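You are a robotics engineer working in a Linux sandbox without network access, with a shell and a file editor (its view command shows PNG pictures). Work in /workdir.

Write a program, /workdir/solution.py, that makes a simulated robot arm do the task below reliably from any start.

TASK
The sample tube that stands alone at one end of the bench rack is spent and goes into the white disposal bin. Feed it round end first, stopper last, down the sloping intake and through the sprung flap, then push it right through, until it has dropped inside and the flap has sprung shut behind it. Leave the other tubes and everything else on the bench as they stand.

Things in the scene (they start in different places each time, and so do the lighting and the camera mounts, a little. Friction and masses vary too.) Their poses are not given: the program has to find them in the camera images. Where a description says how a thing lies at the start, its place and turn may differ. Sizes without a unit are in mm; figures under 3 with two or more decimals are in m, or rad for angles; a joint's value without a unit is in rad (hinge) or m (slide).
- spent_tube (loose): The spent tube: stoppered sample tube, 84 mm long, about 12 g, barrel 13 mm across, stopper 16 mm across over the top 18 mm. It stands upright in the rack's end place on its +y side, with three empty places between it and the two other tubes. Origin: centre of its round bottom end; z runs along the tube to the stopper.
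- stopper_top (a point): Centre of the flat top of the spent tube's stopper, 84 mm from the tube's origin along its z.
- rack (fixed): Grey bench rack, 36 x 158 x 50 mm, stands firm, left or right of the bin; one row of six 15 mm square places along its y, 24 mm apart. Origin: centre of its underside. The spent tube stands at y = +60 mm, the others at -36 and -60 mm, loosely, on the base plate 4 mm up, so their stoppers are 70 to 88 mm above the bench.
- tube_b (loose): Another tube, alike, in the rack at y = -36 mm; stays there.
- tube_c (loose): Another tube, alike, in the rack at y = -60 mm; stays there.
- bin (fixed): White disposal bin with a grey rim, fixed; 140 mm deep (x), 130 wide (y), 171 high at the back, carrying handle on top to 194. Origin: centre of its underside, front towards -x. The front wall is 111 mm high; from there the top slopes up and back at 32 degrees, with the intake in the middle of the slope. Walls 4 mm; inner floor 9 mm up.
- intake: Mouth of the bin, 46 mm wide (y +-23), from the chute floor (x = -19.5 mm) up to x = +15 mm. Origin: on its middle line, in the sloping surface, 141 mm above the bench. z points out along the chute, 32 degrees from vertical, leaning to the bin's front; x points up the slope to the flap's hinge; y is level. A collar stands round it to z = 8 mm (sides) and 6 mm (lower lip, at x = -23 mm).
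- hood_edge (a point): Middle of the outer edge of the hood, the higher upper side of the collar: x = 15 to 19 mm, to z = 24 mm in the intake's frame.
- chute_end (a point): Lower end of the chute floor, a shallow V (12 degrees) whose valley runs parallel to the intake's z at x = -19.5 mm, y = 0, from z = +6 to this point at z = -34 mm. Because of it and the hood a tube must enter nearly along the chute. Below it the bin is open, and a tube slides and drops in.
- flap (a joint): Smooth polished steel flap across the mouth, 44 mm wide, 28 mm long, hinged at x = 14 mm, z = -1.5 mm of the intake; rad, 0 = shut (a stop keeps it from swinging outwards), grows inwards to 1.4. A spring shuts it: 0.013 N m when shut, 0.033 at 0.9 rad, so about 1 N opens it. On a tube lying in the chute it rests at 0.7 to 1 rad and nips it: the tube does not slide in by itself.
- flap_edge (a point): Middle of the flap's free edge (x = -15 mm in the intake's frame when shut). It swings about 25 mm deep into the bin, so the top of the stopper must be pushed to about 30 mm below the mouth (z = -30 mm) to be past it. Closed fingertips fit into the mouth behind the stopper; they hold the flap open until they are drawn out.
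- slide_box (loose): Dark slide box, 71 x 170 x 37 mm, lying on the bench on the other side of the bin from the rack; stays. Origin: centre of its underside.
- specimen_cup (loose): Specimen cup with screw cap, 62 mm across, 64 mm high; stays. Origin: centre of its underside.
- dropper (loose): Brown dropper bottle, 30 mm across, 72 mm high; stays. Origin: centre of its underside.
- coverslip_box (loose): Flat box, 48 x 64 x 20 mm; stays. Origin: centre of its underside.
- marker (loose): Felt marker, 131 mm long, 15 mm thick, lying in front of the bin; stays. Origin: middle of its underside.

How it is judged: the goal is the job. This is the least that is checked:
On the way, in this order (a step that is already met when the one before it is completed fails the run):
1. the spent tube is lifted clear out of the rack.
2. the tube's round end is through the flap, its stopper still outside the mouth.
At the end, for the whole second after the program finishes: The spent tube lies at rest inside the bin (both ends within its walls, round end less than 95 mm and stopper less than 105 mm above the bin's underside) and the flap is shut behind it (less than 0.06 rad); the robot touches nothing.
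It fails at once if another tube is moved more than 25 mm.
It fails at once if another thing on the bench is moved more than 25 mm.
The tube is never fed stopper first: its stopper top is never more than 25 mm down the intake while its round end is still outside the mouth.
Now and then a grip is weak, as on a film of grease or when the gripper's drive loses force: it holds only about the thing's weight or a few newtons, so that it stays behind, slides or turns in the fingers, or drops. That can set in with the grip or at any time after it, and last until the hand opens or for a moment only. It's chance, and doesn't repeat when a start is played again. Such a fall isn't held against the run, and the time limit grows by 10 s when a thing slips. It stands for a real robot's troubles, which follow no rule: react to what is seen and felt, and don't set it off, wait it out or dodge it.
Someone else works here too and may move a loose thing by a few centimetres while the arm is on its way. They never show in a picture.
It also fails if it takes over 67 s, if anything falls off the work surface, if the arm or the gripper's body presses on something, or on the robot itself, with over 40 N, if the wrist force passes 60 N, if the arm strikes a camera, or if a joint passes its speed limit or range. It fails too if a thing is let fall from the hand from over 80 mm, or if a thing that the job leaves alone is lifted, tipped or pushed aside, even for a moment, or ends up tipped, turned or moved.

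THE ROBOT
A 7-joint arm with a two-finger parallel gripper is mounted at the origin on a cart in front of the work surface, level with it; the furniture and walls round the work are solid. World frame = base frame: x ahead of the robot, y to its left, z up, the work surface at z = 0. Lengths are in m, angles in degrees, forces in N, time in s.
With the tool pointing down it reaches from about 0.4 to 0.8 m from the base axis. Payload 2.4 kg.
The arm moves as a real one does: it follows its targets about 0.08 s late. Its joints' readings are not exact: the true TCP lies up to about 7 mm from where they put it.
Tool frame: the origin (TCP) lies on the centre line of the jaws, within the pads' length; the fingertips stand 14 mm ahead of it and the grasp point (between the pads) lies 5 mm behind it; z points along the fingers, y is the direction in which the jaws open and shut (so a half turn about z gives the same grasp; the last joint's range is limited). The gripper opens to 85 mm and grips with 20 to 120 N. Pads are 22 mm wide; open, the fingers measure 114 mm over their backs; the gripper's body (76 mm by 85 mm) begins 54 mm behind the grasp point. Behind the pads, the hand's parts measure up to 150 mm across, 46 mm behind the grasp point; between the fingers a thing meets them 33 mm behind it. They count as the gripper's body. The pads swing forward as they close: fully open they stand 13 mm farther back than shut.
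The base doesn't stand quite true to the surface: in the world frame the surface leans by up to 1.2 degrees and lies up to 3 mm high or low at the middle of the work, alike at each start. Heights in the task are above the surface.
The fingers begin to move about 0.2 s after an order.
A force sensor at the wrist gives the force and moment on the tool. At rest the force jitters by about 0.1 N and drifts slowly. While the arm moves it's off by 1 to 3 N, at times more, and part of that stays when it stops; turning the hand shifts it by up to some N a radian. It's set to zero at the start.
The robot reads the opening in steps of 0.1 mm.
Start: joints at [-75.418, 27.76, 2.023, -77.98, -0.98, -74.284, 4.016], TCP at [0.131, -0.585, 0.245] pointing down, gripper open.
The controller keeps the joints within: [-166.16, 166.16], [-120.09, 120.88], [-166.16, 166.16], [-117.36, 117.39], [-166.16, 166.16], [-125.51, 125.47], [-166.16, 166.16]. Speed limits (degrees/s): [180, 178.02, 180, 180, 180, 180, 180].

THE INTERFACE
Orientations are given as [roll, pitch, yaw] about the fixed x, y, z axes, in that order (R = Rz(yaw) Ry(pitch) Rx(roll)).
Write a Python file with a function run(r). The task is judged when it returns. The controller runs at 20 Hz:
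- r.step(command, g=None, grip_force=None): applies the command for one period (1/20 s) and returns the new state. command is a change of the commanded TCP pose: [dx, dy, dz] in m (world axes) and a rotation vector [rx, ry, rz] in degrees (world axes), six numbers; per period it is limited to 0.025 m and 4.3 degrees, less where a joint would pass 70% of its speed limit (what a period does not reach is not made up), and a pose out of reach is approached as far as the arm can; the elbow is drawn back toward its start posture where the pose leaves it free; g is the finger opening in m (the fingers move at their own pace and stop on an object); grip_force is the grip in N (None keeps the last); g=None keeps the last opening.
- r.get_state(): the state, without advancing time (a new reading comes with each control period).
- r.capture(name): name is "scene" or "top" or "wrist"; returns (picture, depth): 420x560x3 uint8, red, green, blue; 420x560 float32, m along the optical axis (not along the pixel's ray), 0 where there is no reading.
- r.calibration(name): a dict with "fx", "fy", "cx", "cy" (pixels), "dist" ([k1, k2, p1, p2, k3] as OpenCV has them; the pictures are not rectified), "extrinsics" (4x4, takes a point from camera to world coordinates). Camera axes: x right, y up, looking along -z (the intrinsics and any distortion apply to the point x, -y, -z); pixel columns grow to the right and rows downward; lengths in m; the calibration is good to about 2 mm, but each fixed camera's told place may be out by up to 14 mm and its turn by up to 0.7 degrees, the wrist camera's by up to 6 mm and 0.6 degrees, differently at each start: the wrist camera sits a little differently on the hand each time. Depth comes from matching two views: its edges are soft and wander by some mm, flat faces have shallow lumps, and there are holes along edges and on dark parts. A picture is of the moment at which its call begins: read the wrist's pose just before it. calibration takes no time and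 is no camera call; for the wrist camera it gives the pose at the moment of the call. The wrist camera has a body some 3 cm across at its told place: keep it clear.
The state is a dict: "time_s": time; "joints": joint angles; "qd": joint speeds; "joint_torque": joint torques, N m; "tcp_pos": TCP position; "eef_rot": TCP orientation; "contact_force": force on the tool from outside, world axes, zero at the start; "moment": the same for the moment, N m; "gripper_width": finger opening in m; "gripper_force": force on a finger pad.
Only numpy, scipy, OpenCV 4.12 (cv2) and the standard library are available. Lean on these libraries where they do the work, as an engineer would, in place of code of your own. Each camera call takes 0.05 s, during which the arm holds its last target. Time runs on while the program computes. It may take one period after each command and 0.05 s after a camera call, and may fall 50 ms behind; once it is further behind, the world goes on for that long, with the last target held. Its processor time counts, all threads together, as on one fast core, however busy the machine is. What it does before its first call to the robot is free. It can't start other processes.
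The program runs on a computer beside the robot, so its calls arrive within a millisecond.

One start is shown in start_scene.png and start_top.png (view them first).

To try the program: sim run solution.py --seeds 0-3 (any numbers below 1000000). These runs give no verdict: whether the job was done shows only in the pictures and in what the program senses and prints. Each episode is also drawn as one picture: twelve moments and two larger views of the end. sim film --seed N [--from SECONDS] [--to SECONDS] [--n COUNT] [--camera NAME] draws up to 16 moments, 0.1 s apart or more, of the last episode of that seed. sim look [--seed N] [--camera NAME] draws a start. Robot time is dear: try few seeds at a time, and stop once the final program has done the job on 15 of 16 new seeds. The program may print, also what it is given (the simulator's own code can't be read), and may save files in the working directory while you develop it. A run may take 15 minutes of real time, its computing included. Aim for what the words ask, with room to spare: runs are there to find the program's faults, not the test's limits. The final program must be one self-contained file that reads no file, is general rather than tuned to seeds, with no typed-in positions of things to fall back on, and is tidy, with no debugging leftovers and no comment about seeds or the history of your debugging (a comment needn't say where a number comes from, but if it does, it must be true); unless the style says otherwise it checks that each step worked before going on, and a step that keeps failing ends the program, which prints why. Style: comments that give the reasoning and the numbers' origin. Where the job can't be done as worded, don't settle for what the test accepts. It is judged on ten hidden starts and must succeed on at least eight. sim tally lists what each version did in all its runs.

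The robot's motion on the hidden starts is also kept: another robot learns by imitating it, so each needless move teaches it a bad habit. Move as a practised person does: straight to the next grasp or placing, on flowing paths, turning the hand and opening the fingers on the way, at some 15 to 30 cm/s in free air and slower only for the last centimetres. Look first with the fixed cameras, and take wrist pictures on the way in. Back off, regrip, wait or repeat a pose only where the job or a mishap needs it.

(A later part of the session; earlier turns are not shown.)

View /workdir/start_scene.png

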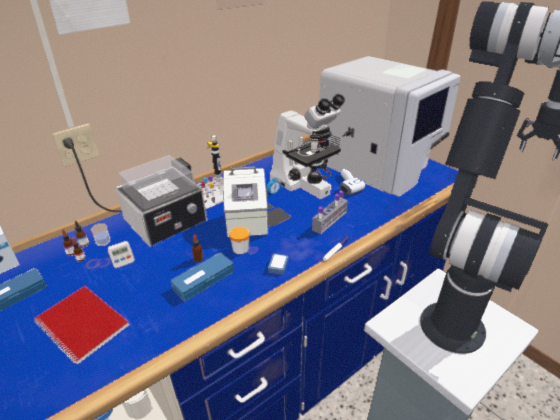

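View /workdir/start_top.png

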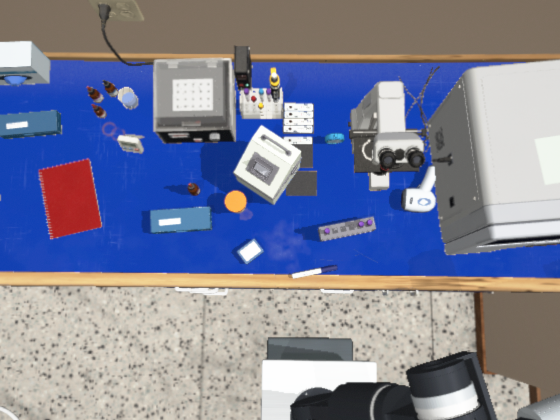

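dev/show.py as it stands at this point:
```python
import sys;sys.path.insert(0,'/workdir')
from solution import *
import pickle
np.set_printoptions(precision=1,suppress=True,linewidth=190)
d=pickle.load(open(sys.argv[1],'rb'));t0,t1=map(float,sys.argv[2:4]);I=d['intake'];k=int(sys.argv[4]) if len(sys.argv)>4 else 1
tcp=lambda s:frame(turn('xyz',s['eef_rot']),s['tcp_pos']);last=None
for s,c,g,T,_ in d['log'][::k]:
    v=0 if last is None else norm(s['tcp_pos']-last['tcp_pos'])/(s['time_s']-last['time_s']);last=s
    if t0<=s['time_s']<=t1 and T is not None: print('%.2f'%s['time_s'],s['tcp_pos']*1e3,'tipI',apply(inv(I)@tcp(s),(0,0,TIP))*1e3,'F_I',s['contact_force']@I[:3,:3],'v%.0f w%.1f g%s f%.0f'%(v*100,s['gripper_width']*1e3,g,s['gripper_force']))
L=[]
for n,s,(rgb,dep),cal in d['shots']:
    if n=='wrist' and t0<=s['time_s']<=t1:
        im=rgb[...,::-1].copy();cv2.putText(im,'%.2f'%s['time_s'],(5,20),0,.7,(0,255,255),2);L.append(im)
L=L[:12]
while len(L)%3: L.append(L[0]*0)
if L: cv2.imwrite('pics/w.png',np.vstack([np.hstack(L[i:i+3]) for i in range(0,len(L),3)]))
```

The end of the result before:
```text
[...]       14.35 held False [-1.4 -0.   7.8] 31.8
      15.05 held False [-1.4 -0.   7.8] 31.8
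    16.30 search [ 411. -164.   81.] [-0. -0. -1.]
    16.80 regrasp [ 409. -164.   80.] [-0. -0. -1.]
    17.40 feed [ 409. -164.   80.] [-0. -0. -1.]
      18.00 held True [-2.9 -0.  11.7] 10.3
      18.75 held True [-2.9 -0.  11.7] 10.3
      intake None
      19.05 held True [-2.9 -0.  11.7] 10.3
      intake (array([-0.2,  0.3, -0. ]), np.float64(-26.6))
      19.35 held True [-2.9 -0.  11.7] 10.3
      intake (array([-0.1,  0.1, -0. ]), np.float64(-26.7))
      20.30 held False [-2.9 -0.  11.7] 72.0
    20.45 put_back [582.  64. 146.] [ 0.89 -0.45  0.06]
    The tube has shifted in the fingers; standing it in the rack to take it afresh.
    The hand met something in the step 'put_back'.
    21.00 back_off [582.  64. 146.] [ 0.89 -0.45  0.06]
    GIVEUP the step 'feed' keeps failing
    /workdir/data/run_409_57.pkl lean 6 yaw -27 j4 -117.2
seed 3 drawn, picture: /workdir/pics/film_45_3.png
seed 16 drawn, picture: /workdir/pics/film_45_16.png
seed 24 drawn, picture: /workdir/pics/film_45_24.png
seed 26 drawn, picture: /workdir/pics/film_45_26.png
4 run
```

```bash
cd /workdir; python3 dev/show.py data/run_485_82.pkl 6.5 10.1; cp pics/w.png pics/w1.png; python3 dev/show.py data/run_409_57.pkl 5.4 12.5 2; python3 dev/show.py data/run_485_82.pkl 10.5 20 30
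```

View /workdir/pics/w1.png

View /workdir/pics/w.png

```text
6.50 [488.1 354.1 230. ] tipI [-93.1 237.7 143.8] F_I [0.7 0.6 1. ] v28 w14.0 g0.0 f34
6.55 [487.2 341.  234.3] tipI [-88.2 225.  145.8] F_I [-0.   1.   0.7] v28 w14.0 g0.0 f34
6.60 [486.4 327.5 238. ] tipI [-83.3 211.9 147. ] F_I [-0.1 -0.1 -0.3] v28 w14.0 g0.0 f34
6.65 [485.5 314.  241.2] tipI [-78.6 198.7 147.9] F_I [ 0.  -0.7 -0. ] v28 w14.0 g0.0 f34
6.70 [484.5 300.6 244.1] tipI [-74.3 185.7 148.6] F_I [-0.7  0.8  0.6] v27 w14.0 g0.0 f34
6.75 [483.4 287.3 246.6] tipI [-70.3 172.6 149.1] F_I [-0.4 -0.5  0.2] v27 w14.0 g0.0 f34
6.80 [482.3 274.  248.9] tipI [-66.4 159.6 149.4] F_I [0.6 0.1 0. ] v27 w14.0 g0.0 f34
6.85 [481.1 260.7 251. ] tipI [-62.6 146.6 149.5] F_I [-0.6  0.5 -1.3] v27 w14.0 g0.0 f34
6.90 [480.  247.3 252.8] tipI [-58.9 133.5 149.5] F_I [-0.4  0.8 -0.7] v27 w14.0 g0.0 f34
6.95 [479.1 233.8 254.6] tipI [-55.  120.3 149.2] F_I [-0.1  1.6 -0.3] v27 w14.0 g0.0 f34
7.05 [475.6 206.2 257.6] tipI [-48.9  93.  149. ] F_I [-0.3 -1.  -0.3] v28 w14.0 g0.0 f34
7.10 [476.7 196.  259.2] tipI [-44.2  83.6 148.2] F_I [ 1.4  2.8 -0.4] v21 w14.0 g0.0 f34
7.15 [476.2 182.2 260.3] tipI [-40.3  70.2 147.1] F_I [ 1.3  0.7 -0. ] v28 w14.0 g0.0 f34
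7.20 [474.8 167.9 260.8] tipI [-37.5  56.2 146. ] F_I [-0.4  0.4  0. ] v29 w14.0 g0.0 f34
7.25 [474.3 154.1 261.3] tipI [-33.9  42.9 144.5] F_I [-1.   0.8  0.4] v28 w14.0 g0.0 f34
7.35 [473.6 128.  261. ] tipI [-27.9  17.6 140.6] F_I [-1.3 -1.   1.1] v26 w14.0 g0.0 f34
7.40 [475.5 119.6 260.3] tipI [-24.5  10.2 137.7] F_I [0.  0.5 0.7] v17 w14.0 g0.0 f34
7.45 [477.2 109.9 258.5] tipI [-21.6   1.5 133.8] F_I [-0.1 -0.6  0.6] v20 w14.0 g0.0 f34
7.50 [479.1 101.4 255.8] tipI [-19.3  -6.1 129.2] F_I [ 0.  -0.6  0.8] v18 w14.0 g0.0 f34
7.60 [483.7  93.  248. ] tipI [-17.6 -12.8 119. ] F_I [-0.5 -1.3  0.6] v12 w14.0 g0.0 f34
7.65 [487.5  93.1 243.1] tipI [-17.1 -11.7 112.9] F_I [-0.1 -0.1  0.8] v12 w14.0 g0.0 f34
7.70 [491.4  93.1 236.5] tipI [-17.3 -10.4 105.3] F_I [ 0.3  0.9 -0.4] v15 w14.0 g0.0 f34
7.75 [494.3  92.6 230. ] tipI [-18.3 -10.1  98.3] F_I [-0.1  0.6 -1.3] v14 w14.0 g0.0 f34
7.80 [496.1  91.9 224.9] tipI [-19.4 -10.3  92.9] F_I [ 0.1  0.5 -1.3] v11 w14.0 g0.0 f34
7.85 [497.1  91.1 221.4] tipI [-20.2 -10.8  89.4] F_I [-0.2  0.7 -0.9] v7 w14.0 g0.0 f34
7.90 [497.9  90.6 219.7] tipI [-20.4 -11.   87.4] F_I [-0.3  0.3 -0.9] v4 w14.0 g0.0 f34
7.95 [498.3  90.2 219.1] tipI [-20.2 -11.4  86.7] F_I [-0.2  0.2 -1. ] v2 w14.0 g0.0 f34
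8.00 [498.3  89.7 219.3] tipI [-20.  -11.8  86.8] F_I [-0.3 -0.  -1.2] v1 w14.0 g0.0 f34
8.05 [497.6  89.7 220.4] tipI [-20. -12.  88.] F_I [ 0.1  0.2 -0.9] v2 w14.0 g0.0 f34
8.10 [495.7  89.7 222.7] tipI [-20.3 -12.5  90.9] F_I [ 0.2  0.2 -0.8] v6 w14.0 g0.0 f34
8.15 [492.9  90.1 226.5] tipI [-20.7 -13.   95.6] F_I [ 0.1  0.1 -1.2] v9 w14.0 g0.0 f34
8.20 [489.4  90.8 231.6] tipI [-21.1 -13.4 101.9] F_I [-0.5  0.2 -0.9] v13 w14.0 g0.0 f34
8.25 [485.5  91.6 237.6] tipI [-21.3 -13.7 109.1] F_I [-0.3 -0.1  0.2] v14 w14.0 g0.0 f34
8.30 [482.3  92.6 243.7] tipI [-20.9 -13.7 116. ] F_I [ 0.3 -0.3  0.5] v14 w14.0 g0.0 f34
8.35 [480.2  93.4 248.9] tipI [-20.1 -13.5 121.6] F_I [-0.1  0.2  0.8] v11 w14.0 g0.0 f34
8.40 [478.7  94.  252.3] tipI [-19.6 -13.4 125.3] F_I [-0.1  0.2  0.6] v7 w14.0 g0.0 f34
8.45 [478.   94.2 253.9] tipI [-19.4 -13.3 127.1] F_I [-0.1  0.2  0.8] v4 w14.0 g0.0 f34
8.50 [477.9  94.2 253.9] tipI [-19.5 -13.4 127.2] F_I [-0.   0.2  0.3] v0 w14.0 g0.0 f34
8.55 [478.2  93.8 252.7] tipI [-19.8 -13.7 125.9] F_I [-0.2 -0.2  0.3] v3 w14.0 g0.0 f34
8.60 [480.   93.8 250.4] tipI [-19.6 -13.1 123.1] F_I [-0.   0.3  0.7] v6 w14.0 g0.0 f34
8.65 [482.7  93.7 246.7] tipI [-19.2 -12.5 118.5] F_I [0.1 0.2 0.7] v9 w14.0 g0.0 f34
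8.70 [486.2  93.3 241.7] tipI [-18.9 -11.9 112.4] F_I [0.1 0.3 1.1] v12 w14.0 g0.0 f34
8.75 [490.3  92.7 235.2] tipI [-18.8 -11.2 104.8] F_I [0.  0.1 0.5] v15 w14.0 g0.0 f34
8.85 [496.9  90.7 221.6] tipI [-20.1 -11.3  89.5] F_I [-0.7  0.2  0.1] v15 w14.0 g0.0 f34
8.95 [502.1  89.6 212.7] tipI [-20.3 -10.8  79.2] F_I [-0.5  0.2  0.4] v10 w14.0 g0.0 f34
9.00 [504.8  89.2 209. ] tipI [-20.  -10.5  74.7] F_I [0.4 0.6 0.8] v9 w14.0 g0.0 f34
9.10 [511.   89.  201.3] tipI [-18.9  -8.8  64.9] F_I [-1.9 -1.6 -0.2] v10 w14.0 g0.0 f35
9.15 [516.1  88.6 197.8] tipI [-16.5  -7.8  59.3] F_I [ 1.  -0.3 37.5] v12 w13.5 g0.0 f35
9.20 [521.9  88.4 193.3] tipI [-14.   -6.4  52.6] F_I [ 2.4  2.2 -3.3] v15 w7.2 g0.0 f0
9.25 [520.   87.8 192.6] tipI [-15.9  -7.5  52.9] F_I [ 0.8  0.5 -1.5] v4 w0.6 g0.0 f0
9.30 [515.3  87.4 195.7] tipI [-18.   -9.3  57.8] F_I [-1.  -0.2 -0.5] v11 w0.0 g0.0 f0
9.35 [512.8  87.4 199.5] tipI [-17.9 -10.   62.3] F_I [-0.3 -0.5  0.6] v9 w0.0 g0.0 f0
9.40 [512.3  87.8 202.5] tipI [-16.9  -9.7  65.1] F_I [ 0.1 -0.4  0.9] v6 w0.0 g0.0 f0
9.45 [512.2  88.3 203.2] tipI [-16.6  -9.2  65.9] F_I [0.1 0.  0.2] v2 w0.0 g0.0 f0
9.50 [512.7  88.7 203.1] tipI [-16.5  -8.7  65.6] F_I [0.1 0.2 0.2] v1 w0.0 g0.0 f0
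9.55 [513.2  89.  202.2] tipI [-16.6  -8.3  64.6] F_I [0.  0.4 0.1] v2 w0.0 g0.0 f0
9.60 [513.9  89.1 201. ] tipI [-16.7  -7.9  63.2] F_I [ 0.   0.2 -0.1] v3 w0.0 g0.036000000000000004 f0
9.65 [514.5  89.2 199.8] tipI [-16.9  -7.7  62. ] F_I [0.  0.2 0. ] v3 w0.0 g0.036000000000000004 f0
9.70 [514.8  89.2 199.1] tipI [-17.   -7.7  61.2] F_I [-0.1  0.3 -0.1] v2 w0.0 g0.036000000000000004 f0
9.75 [514.9  89.2 198.8] tipI [-17.1  -7.7  60.9] F_I [-0. -0. -0.] v1 w0.0 g0.036000000000000004 f0
9.80 [515.   89.2 198.8] tipI [-17.   -7.6  60.8] F_I [-0.   0.1  0. ] v0 w5.9 g0.036000000000000004 f0
9.85 [515.1  89.3 199. ] tipI [-16.8  -7.5  60.9] F_I [-0.  -0.1  0. ] v0 w13.3 g0.036000000000000004 f0
9.90 [515.2  89.4 199.1] tipI [-16.7  -7.4  61. ] F_I [0.1 0.2 0.1] v0 w20.8 g0.036000000000000004 f0
9.95 [515.2  89.4 199.2] tipI [-16.6  -7.3  61.1] F_I [0.  0.1 0.1] v0 w28.3 g0.036000000000000004 f0
10.00 [515.3  89.5 199.2] tipI [-16.6  -7.2  61.1] F_I [-0.   0.2  0.1] v0 w35.2 g0.036000000000000004 f0
10.05 [515.3  89.5 199.2] tipI [-16.6  -7.2  61.1] F_I [-0.  0. -0.] v0 w36.0 g0.036000000000000004 f0
5.45 [543.7  84.6 233.2] tipI [-2.1  0.1 94.3] F_I [ 0.   1.4 -0.1] v15 w14.0 g0.0 f34
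5.55 [549.5  80.  221. ] tipI [-2.4 -1.3 80.1] F_I [ 0.6  0.3 -0.5] v14 w14.0 g0.0 f34
5.65 [554.2  77.1 212.4] tipI [-2.2 -1.7 69.8] F_I [0.4 0.2 0.2] v10 w14.0 g0.0 f34
5.75 [558.6  75.2 203.9] tipI [-2.6 -1.3 60. ] F_I [0.1 0.5 2.1] v10 w14.0 g0.0 f34
5.85 [563.4  73.2 195.1] tipI [-2.8 -0.8 49.9] F_I [-0.4  0.7  1.2] v10 w14.0 g0.0 f34
5.95 [568.   70.7 186.2] tipI [-3.  -0.8 39.6] F_I [-1.4  0.7  0.5] v10 w14.0 g0.0 f34
6.05 [572.7  68.3 177.5] tipI [-3.  -0.8 29.4] F_I [-1.2  0.7  0.4] v10 w14.0 g0.0 f34
6.15 [577.5  65.8 169.1] tipI [-2.9 -0.7 19.4] F_I [-1.   0.2  0.6] v10 w14.0 g0.0 f34
6.30 [582.1  62.7 159.5] tipI [-3.3 -1.4  8.4] F_I [-0.9 -0.  -0.1] v7 w14.0 g0.0 f34
6.40 [583.4  62.5 158.3] tipI [-2.9 -0.9  6.6] F_I [-1.1  0.6 -0.3] v2 w14.0 g0.0 f34
6.50 [583.   61.4 158.7] tipI [-2.5 -2.1  6.9] F_I [-0.9  1.5 -0.9] v1 w14.0 g0.0 f34
6.60 [579.3  56.4 160.8] tipI [-2.3 -8.3  9.2] F_I [-0.9  1.4 -0.7] v7 w14.0 g0.0 f34
6.70 [572.8  49.5 164.8] tipI [ -2.6 -17.3  13.9] F_I [-3.5 20.5 -3.9] v10 w14.0 g0.0 f35
6.80 [572.   49.4 169.4] tipI [ -0.7 -17.5  18.2] F_I [-0.9  0.3  0.7] v5 w14.0 g0.0 f34
6.90 [573.5  50.8 164.5] tipI [ -2.7 -15.7  13.7] F_I [-0.7  0.8 -0.1] v5 w14.0 g0.0 f34
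7.00 [573.7  50.5 162. ] tipI [ -3.8 -16.   11.4] F_I [ 0.   1.2 -0.1] v3 w14.0 g0.0 f35
7.10 [571.9  51.  164.9] tipI [ -3.8 -16.4  14.8] F_I [-0.2  1.  -2.1] v3 w14.0 g0.0 f34
7.20 [567.7  53.  175.2] tipI [ -2.4 -16.6  26. ] F_I [-0.8  0.2 -1.6] v11 w14.0 g0.0 f34
7.30 [561.8  56.5 191.1] tipI [  0.2 -16.2  43.1] F_I [-1.  -0.  -0.2] v17 w14.0 g0.0 f34
7.40 [556.8  60.1 206.9] tipI [  3.3 -15.5  59.7] F_I [0.3 0.3 1.2] v17 w14.0 g0.0 f34
7.50 [553.7  62.1 216.5] tipI [  5.3 -15.1  69.9] F_I [0.5 0.2 0.9] v10 w14.0 g0.0 f34
7.60 [552.1  62.6 219.1] tipI [  5.2 -15.4  73. ] F_I [0.8 0.3 0.3] v3 w14.0 g0.0 f34
7.70 [550.9  63.5 219.8] tipI [  4.4 -15.2  74.3] F_I [ 1.2  0.  -1.4] v2 w14.0 g0.0 f34
7.80 [549.2  66.4 224.4] tipI [  5.1 -13.4  79.7] F_I [ 0.8  0.4 -0. ] v6 w14.0 g0.0 f34
7.90 [544.1  69.4 227.5] tipI [  2.6 -13.2  85.4] F_I [ 0.2  0.4 -0.2] v7 w14.0 g0.0 f35
8.00 [540.7  73.4 230.2] tipI [  0.8 -11.1  90.3] F_I [0.5 0.5 0.1] v6 w14.0 g0.0 f35
8.10 [539.2  74.5 232.4] tipI [  1.3 -10.9  93.2] F_I [ 0.3  0.5 -0.5] v3 w14.0 g0.0 f35
8.20 [538.3  74.  233.7] tipI [  2.1 -11.7  94.7] F_I [1.7 0.3 0.5] v2 w14.0 g0.0 f35
8.30 [536.5  76.3 233.3] tipI [  0.3 -10.5  95.9] F_I [1.1 0.3 0.4] v3 w14.0 g0.0 f35
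8.40 [534.7  76.4 235.2] tipI [  0.6 -11.4  98.6] F_I [1.  0.1 1. ] v3 w14.0 g0.0 f35
8.50 [533.2  79.2 235.8] tipI [ -0.5  -9.6 100.7] F_I [0.1 0.9 0.2] v3 w14.0 g0.0 f35
8.60 [531.9  81.6 235.5] tipI [ -2.   -8.  101.9] F_I [0.7 0.9 0.7] v3 w14.0 g0.0 f35
8.70 [531.   82.3 237.8] tipI [ -1.   -7.8 104.7] F_I [ 0.7  0.5 -0.1] v3 w14.0 g0.0 f35
8.80 [530.   82.9 241. ] tipI [  0.4  -7.7 108.4] F_I [1.1 0.5 0.3] v3 w14.0 g0.0 f35
8.90 [528.5  84.3 243.2] tipI [  0.7  -7.2 111.8] F_I [ 1.2 -0.2  0.2] v3 w14.0 g0.0 f35
9.00 [526.5  86.4 244.8] tipI [ -0.   -6.2 115.1] F_I [0.9 1.1 0.4] v3 w14.0 g0.0 f35
9.10 [524.7  89.6 245.9] tipI [ -1.1  -4.3 118.3] F_I [0.8 1.2 1.8] v4 w14.0 g0.0 f35
9.20 [524.8  92.5 244.8] tipI [ -2.   -1.6 118.8] F_I [0.2 0.4 1.3] v3 w14.0 g0.0 f35
9.35 [529.6  90.3 233.7] tipI [ -2.3  -1.2 107.6] F_I [-0.9  0.1  2.1] v8 w14.0 g0.0 f35
9.50 [539.2  84.9 215.7] tipI [-2.5 -1.6 86.4] F_I [-0.7  0.7  0.9] v14 w14.0 g0.0 f34
9.65 [547.9  79.8 203.1] tipI [-1.7 -2.1 69.2] F_I [0.2 0.6 1. ] v11 w14.0 g0.0 f34
9.80 [557.1  75.2 194.6] tipI [ 0.9 -1.9 55.3] F_I [-1.1  0.2  4.5] v9 w14.0 g0.0 f35
9.90 [561.7  73.4 185.7] tipI [-1.3 -1.3 44.1] F_I [-0.2  0.1  6.4] v10 w14.0 g0.0 f36
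10.00 [565.   72.8 183.4] tipI [-1.5 -0.4 39.7] F_I [-24.3  -0.6  26.5] v4 w14.0 g0.0 f43
10.10 [565.   72.5 189.3] tipI [ 2.3 -0.6 44.9] F_I [1.6 0.6 0.9] v6 w14.0 g0.0 f40
10.20 [560.3  71.5 184. ] tipI [-3.4 -3.7 42.4] F_I [-0.3  0.2 -0. ] v7 w14.0 g0.0 f40
10.30 [559.8  73.4 182.2] tipI [-5.4 -2.3 41.7] F_I [ 2.2 -0.2  1.2] v3 w14.0 g0.0 f40
10.40 [557.2  76.4 184.6] tipI [-7.3 -0.7 45.6] F_I [ 0.1  0.6 -0.7] v5 w14.0 g0.0 f40
10.50 [549.9  80.  192.7] tipI [-10.   -1.   56.7] F_I [ 1.   0.2 -0.1] v11 w14.0 g0.0 f40
10.60 [538.1  85.6 202.9] tipI [-15.7  -1.4  72.3] F_I [0.6 0.6 0.4] v17 w14.0 g0.0 f40
10.70 [527.3  91.8 212.3] tipI [-21.3  -0.8  86.8] F_I [0.8 0.5 0.6] v16 w14.0 g0.0 f40
10.80 [520.7  95.8 217.6] tipI [-25.1  -0.3  95.4] F_I [0.1 0.7 1.3] v9 w14.0 g0.0 f40
10.90 [518.4  96.8 219.1] tipI [-26.5  -0.5  98. ] F_I [0.5 0.7 1. ] v3 w14.0 g0.0 f40
11.00 [517.   95.7 219.4] tipI [-27.   -2.1  98.6] F_I [-0.   0.6 -0.5] v2 w14.0 g0.0 f40
11.10 [516.4  95.1 224.9] tipI [-24.8  -3.1 103.2] F_I [ 0.1 -0.2 -0.2] v6 w14.0 g0.0 f40
11.20 [518.8  95.7 234. ] tipI [-18.9  -1.5 109.8] F_I [0.6 1.3 1.1] v9 w14.0 g0.0 f40
11.30 [519.7  95.6 239.3] tipI [-16.2  -1.3 113.7] F_I [ 0.4  0.5 -0.2] v5 w14.0 g0.0 f40
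11.40 [520.3  94.9 244.2] tipI [-13.6  -1.6 117.2] F_I [ 0.1  1.2 -0.4] v5 w14.0 g0.0 f40
11.50 [521.4  93.6 249.9] tipI [-10.   -2.3 121.1] F_I [ 0.4  0.9 -0.3] v6 w14.0 g0.0 f40
11.60 [523.1  93.  253.6] tipI [ -7.4  -2.1 123.2] F_I [0.2 0.4 0.3] v4 w14.0 g0.0 f40
11.70 [527.1  91.6 254.6] tipI [ -4.2  -1.5 121.8] F_I [0.9 0.6 0.5] v4 w14.0 g0.0 f40
11.80 [532.5  89.4 249.3] tipI [ -3.1  -1.  114.3] F_I [0.7 0.7 0.4] v8 w14.0 g0.0 f40
11.90 [541.   85.7 239.7] tipI [ -0.9  -0.2 101.3] F_I [1.9 1.5 1.4] v13 w14.0 g0.0 f40
12.05 [548.1  80.9 221.7] tipI [-3.2 -1.2 81.5] F_I [0.3 0.5 0.1] v13 w14.0 g0.0 f40
12.15 [551.7  79.1 214.8] tipI [-3.4 -1.1 73.5] F_I [1.2 0.3 0.6] v8 w14.0 g0.0 f40
12.25 [554.   78.6 211.9] tipI [-3.  -0.5 69.9] F_I [2.8 0.5 2.2] v4 w14.0 g0.0 f40
12.35 [554.2  78.8 211.6] tipI [-3.1 -0.2 69.5] F_I [3.5 0.5 0.6] v0 w14.0 g0.0 f40
12.45 [551.8  79.5 215. ] tipI [-3.5 -0.7 73.8] F_I [ 1.6  0.1 -0.4] v4 w14.0 g0.0 f40
11.40 [488.9 148.5 171.1] tipI [-71.8  41.3  61.2] F_I [-0.5 -1.6 -0.5] v4 w36.0 g0.036000000000000004 f0
12.95 [465.4 413.3 169.4] tipI [-156.9  288.   111.9] F_I [-0.7  0.8  0.5] v17 w36.0 g0.036000000000000004 f0
14.45 [446.3  29.8 170.4] tipI [-77.8 -84.7  63.9] F_I [-0.2 -1.2  1.3] v26 w36.0 g0.036000000000000004 f0
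16.00 [506.7 188.5 169.4] tipI [-68.   84.7  56.9] F_I [ 0.   1.5 -0.1] v11 w36.0 g0.036000000000000004 f0
```

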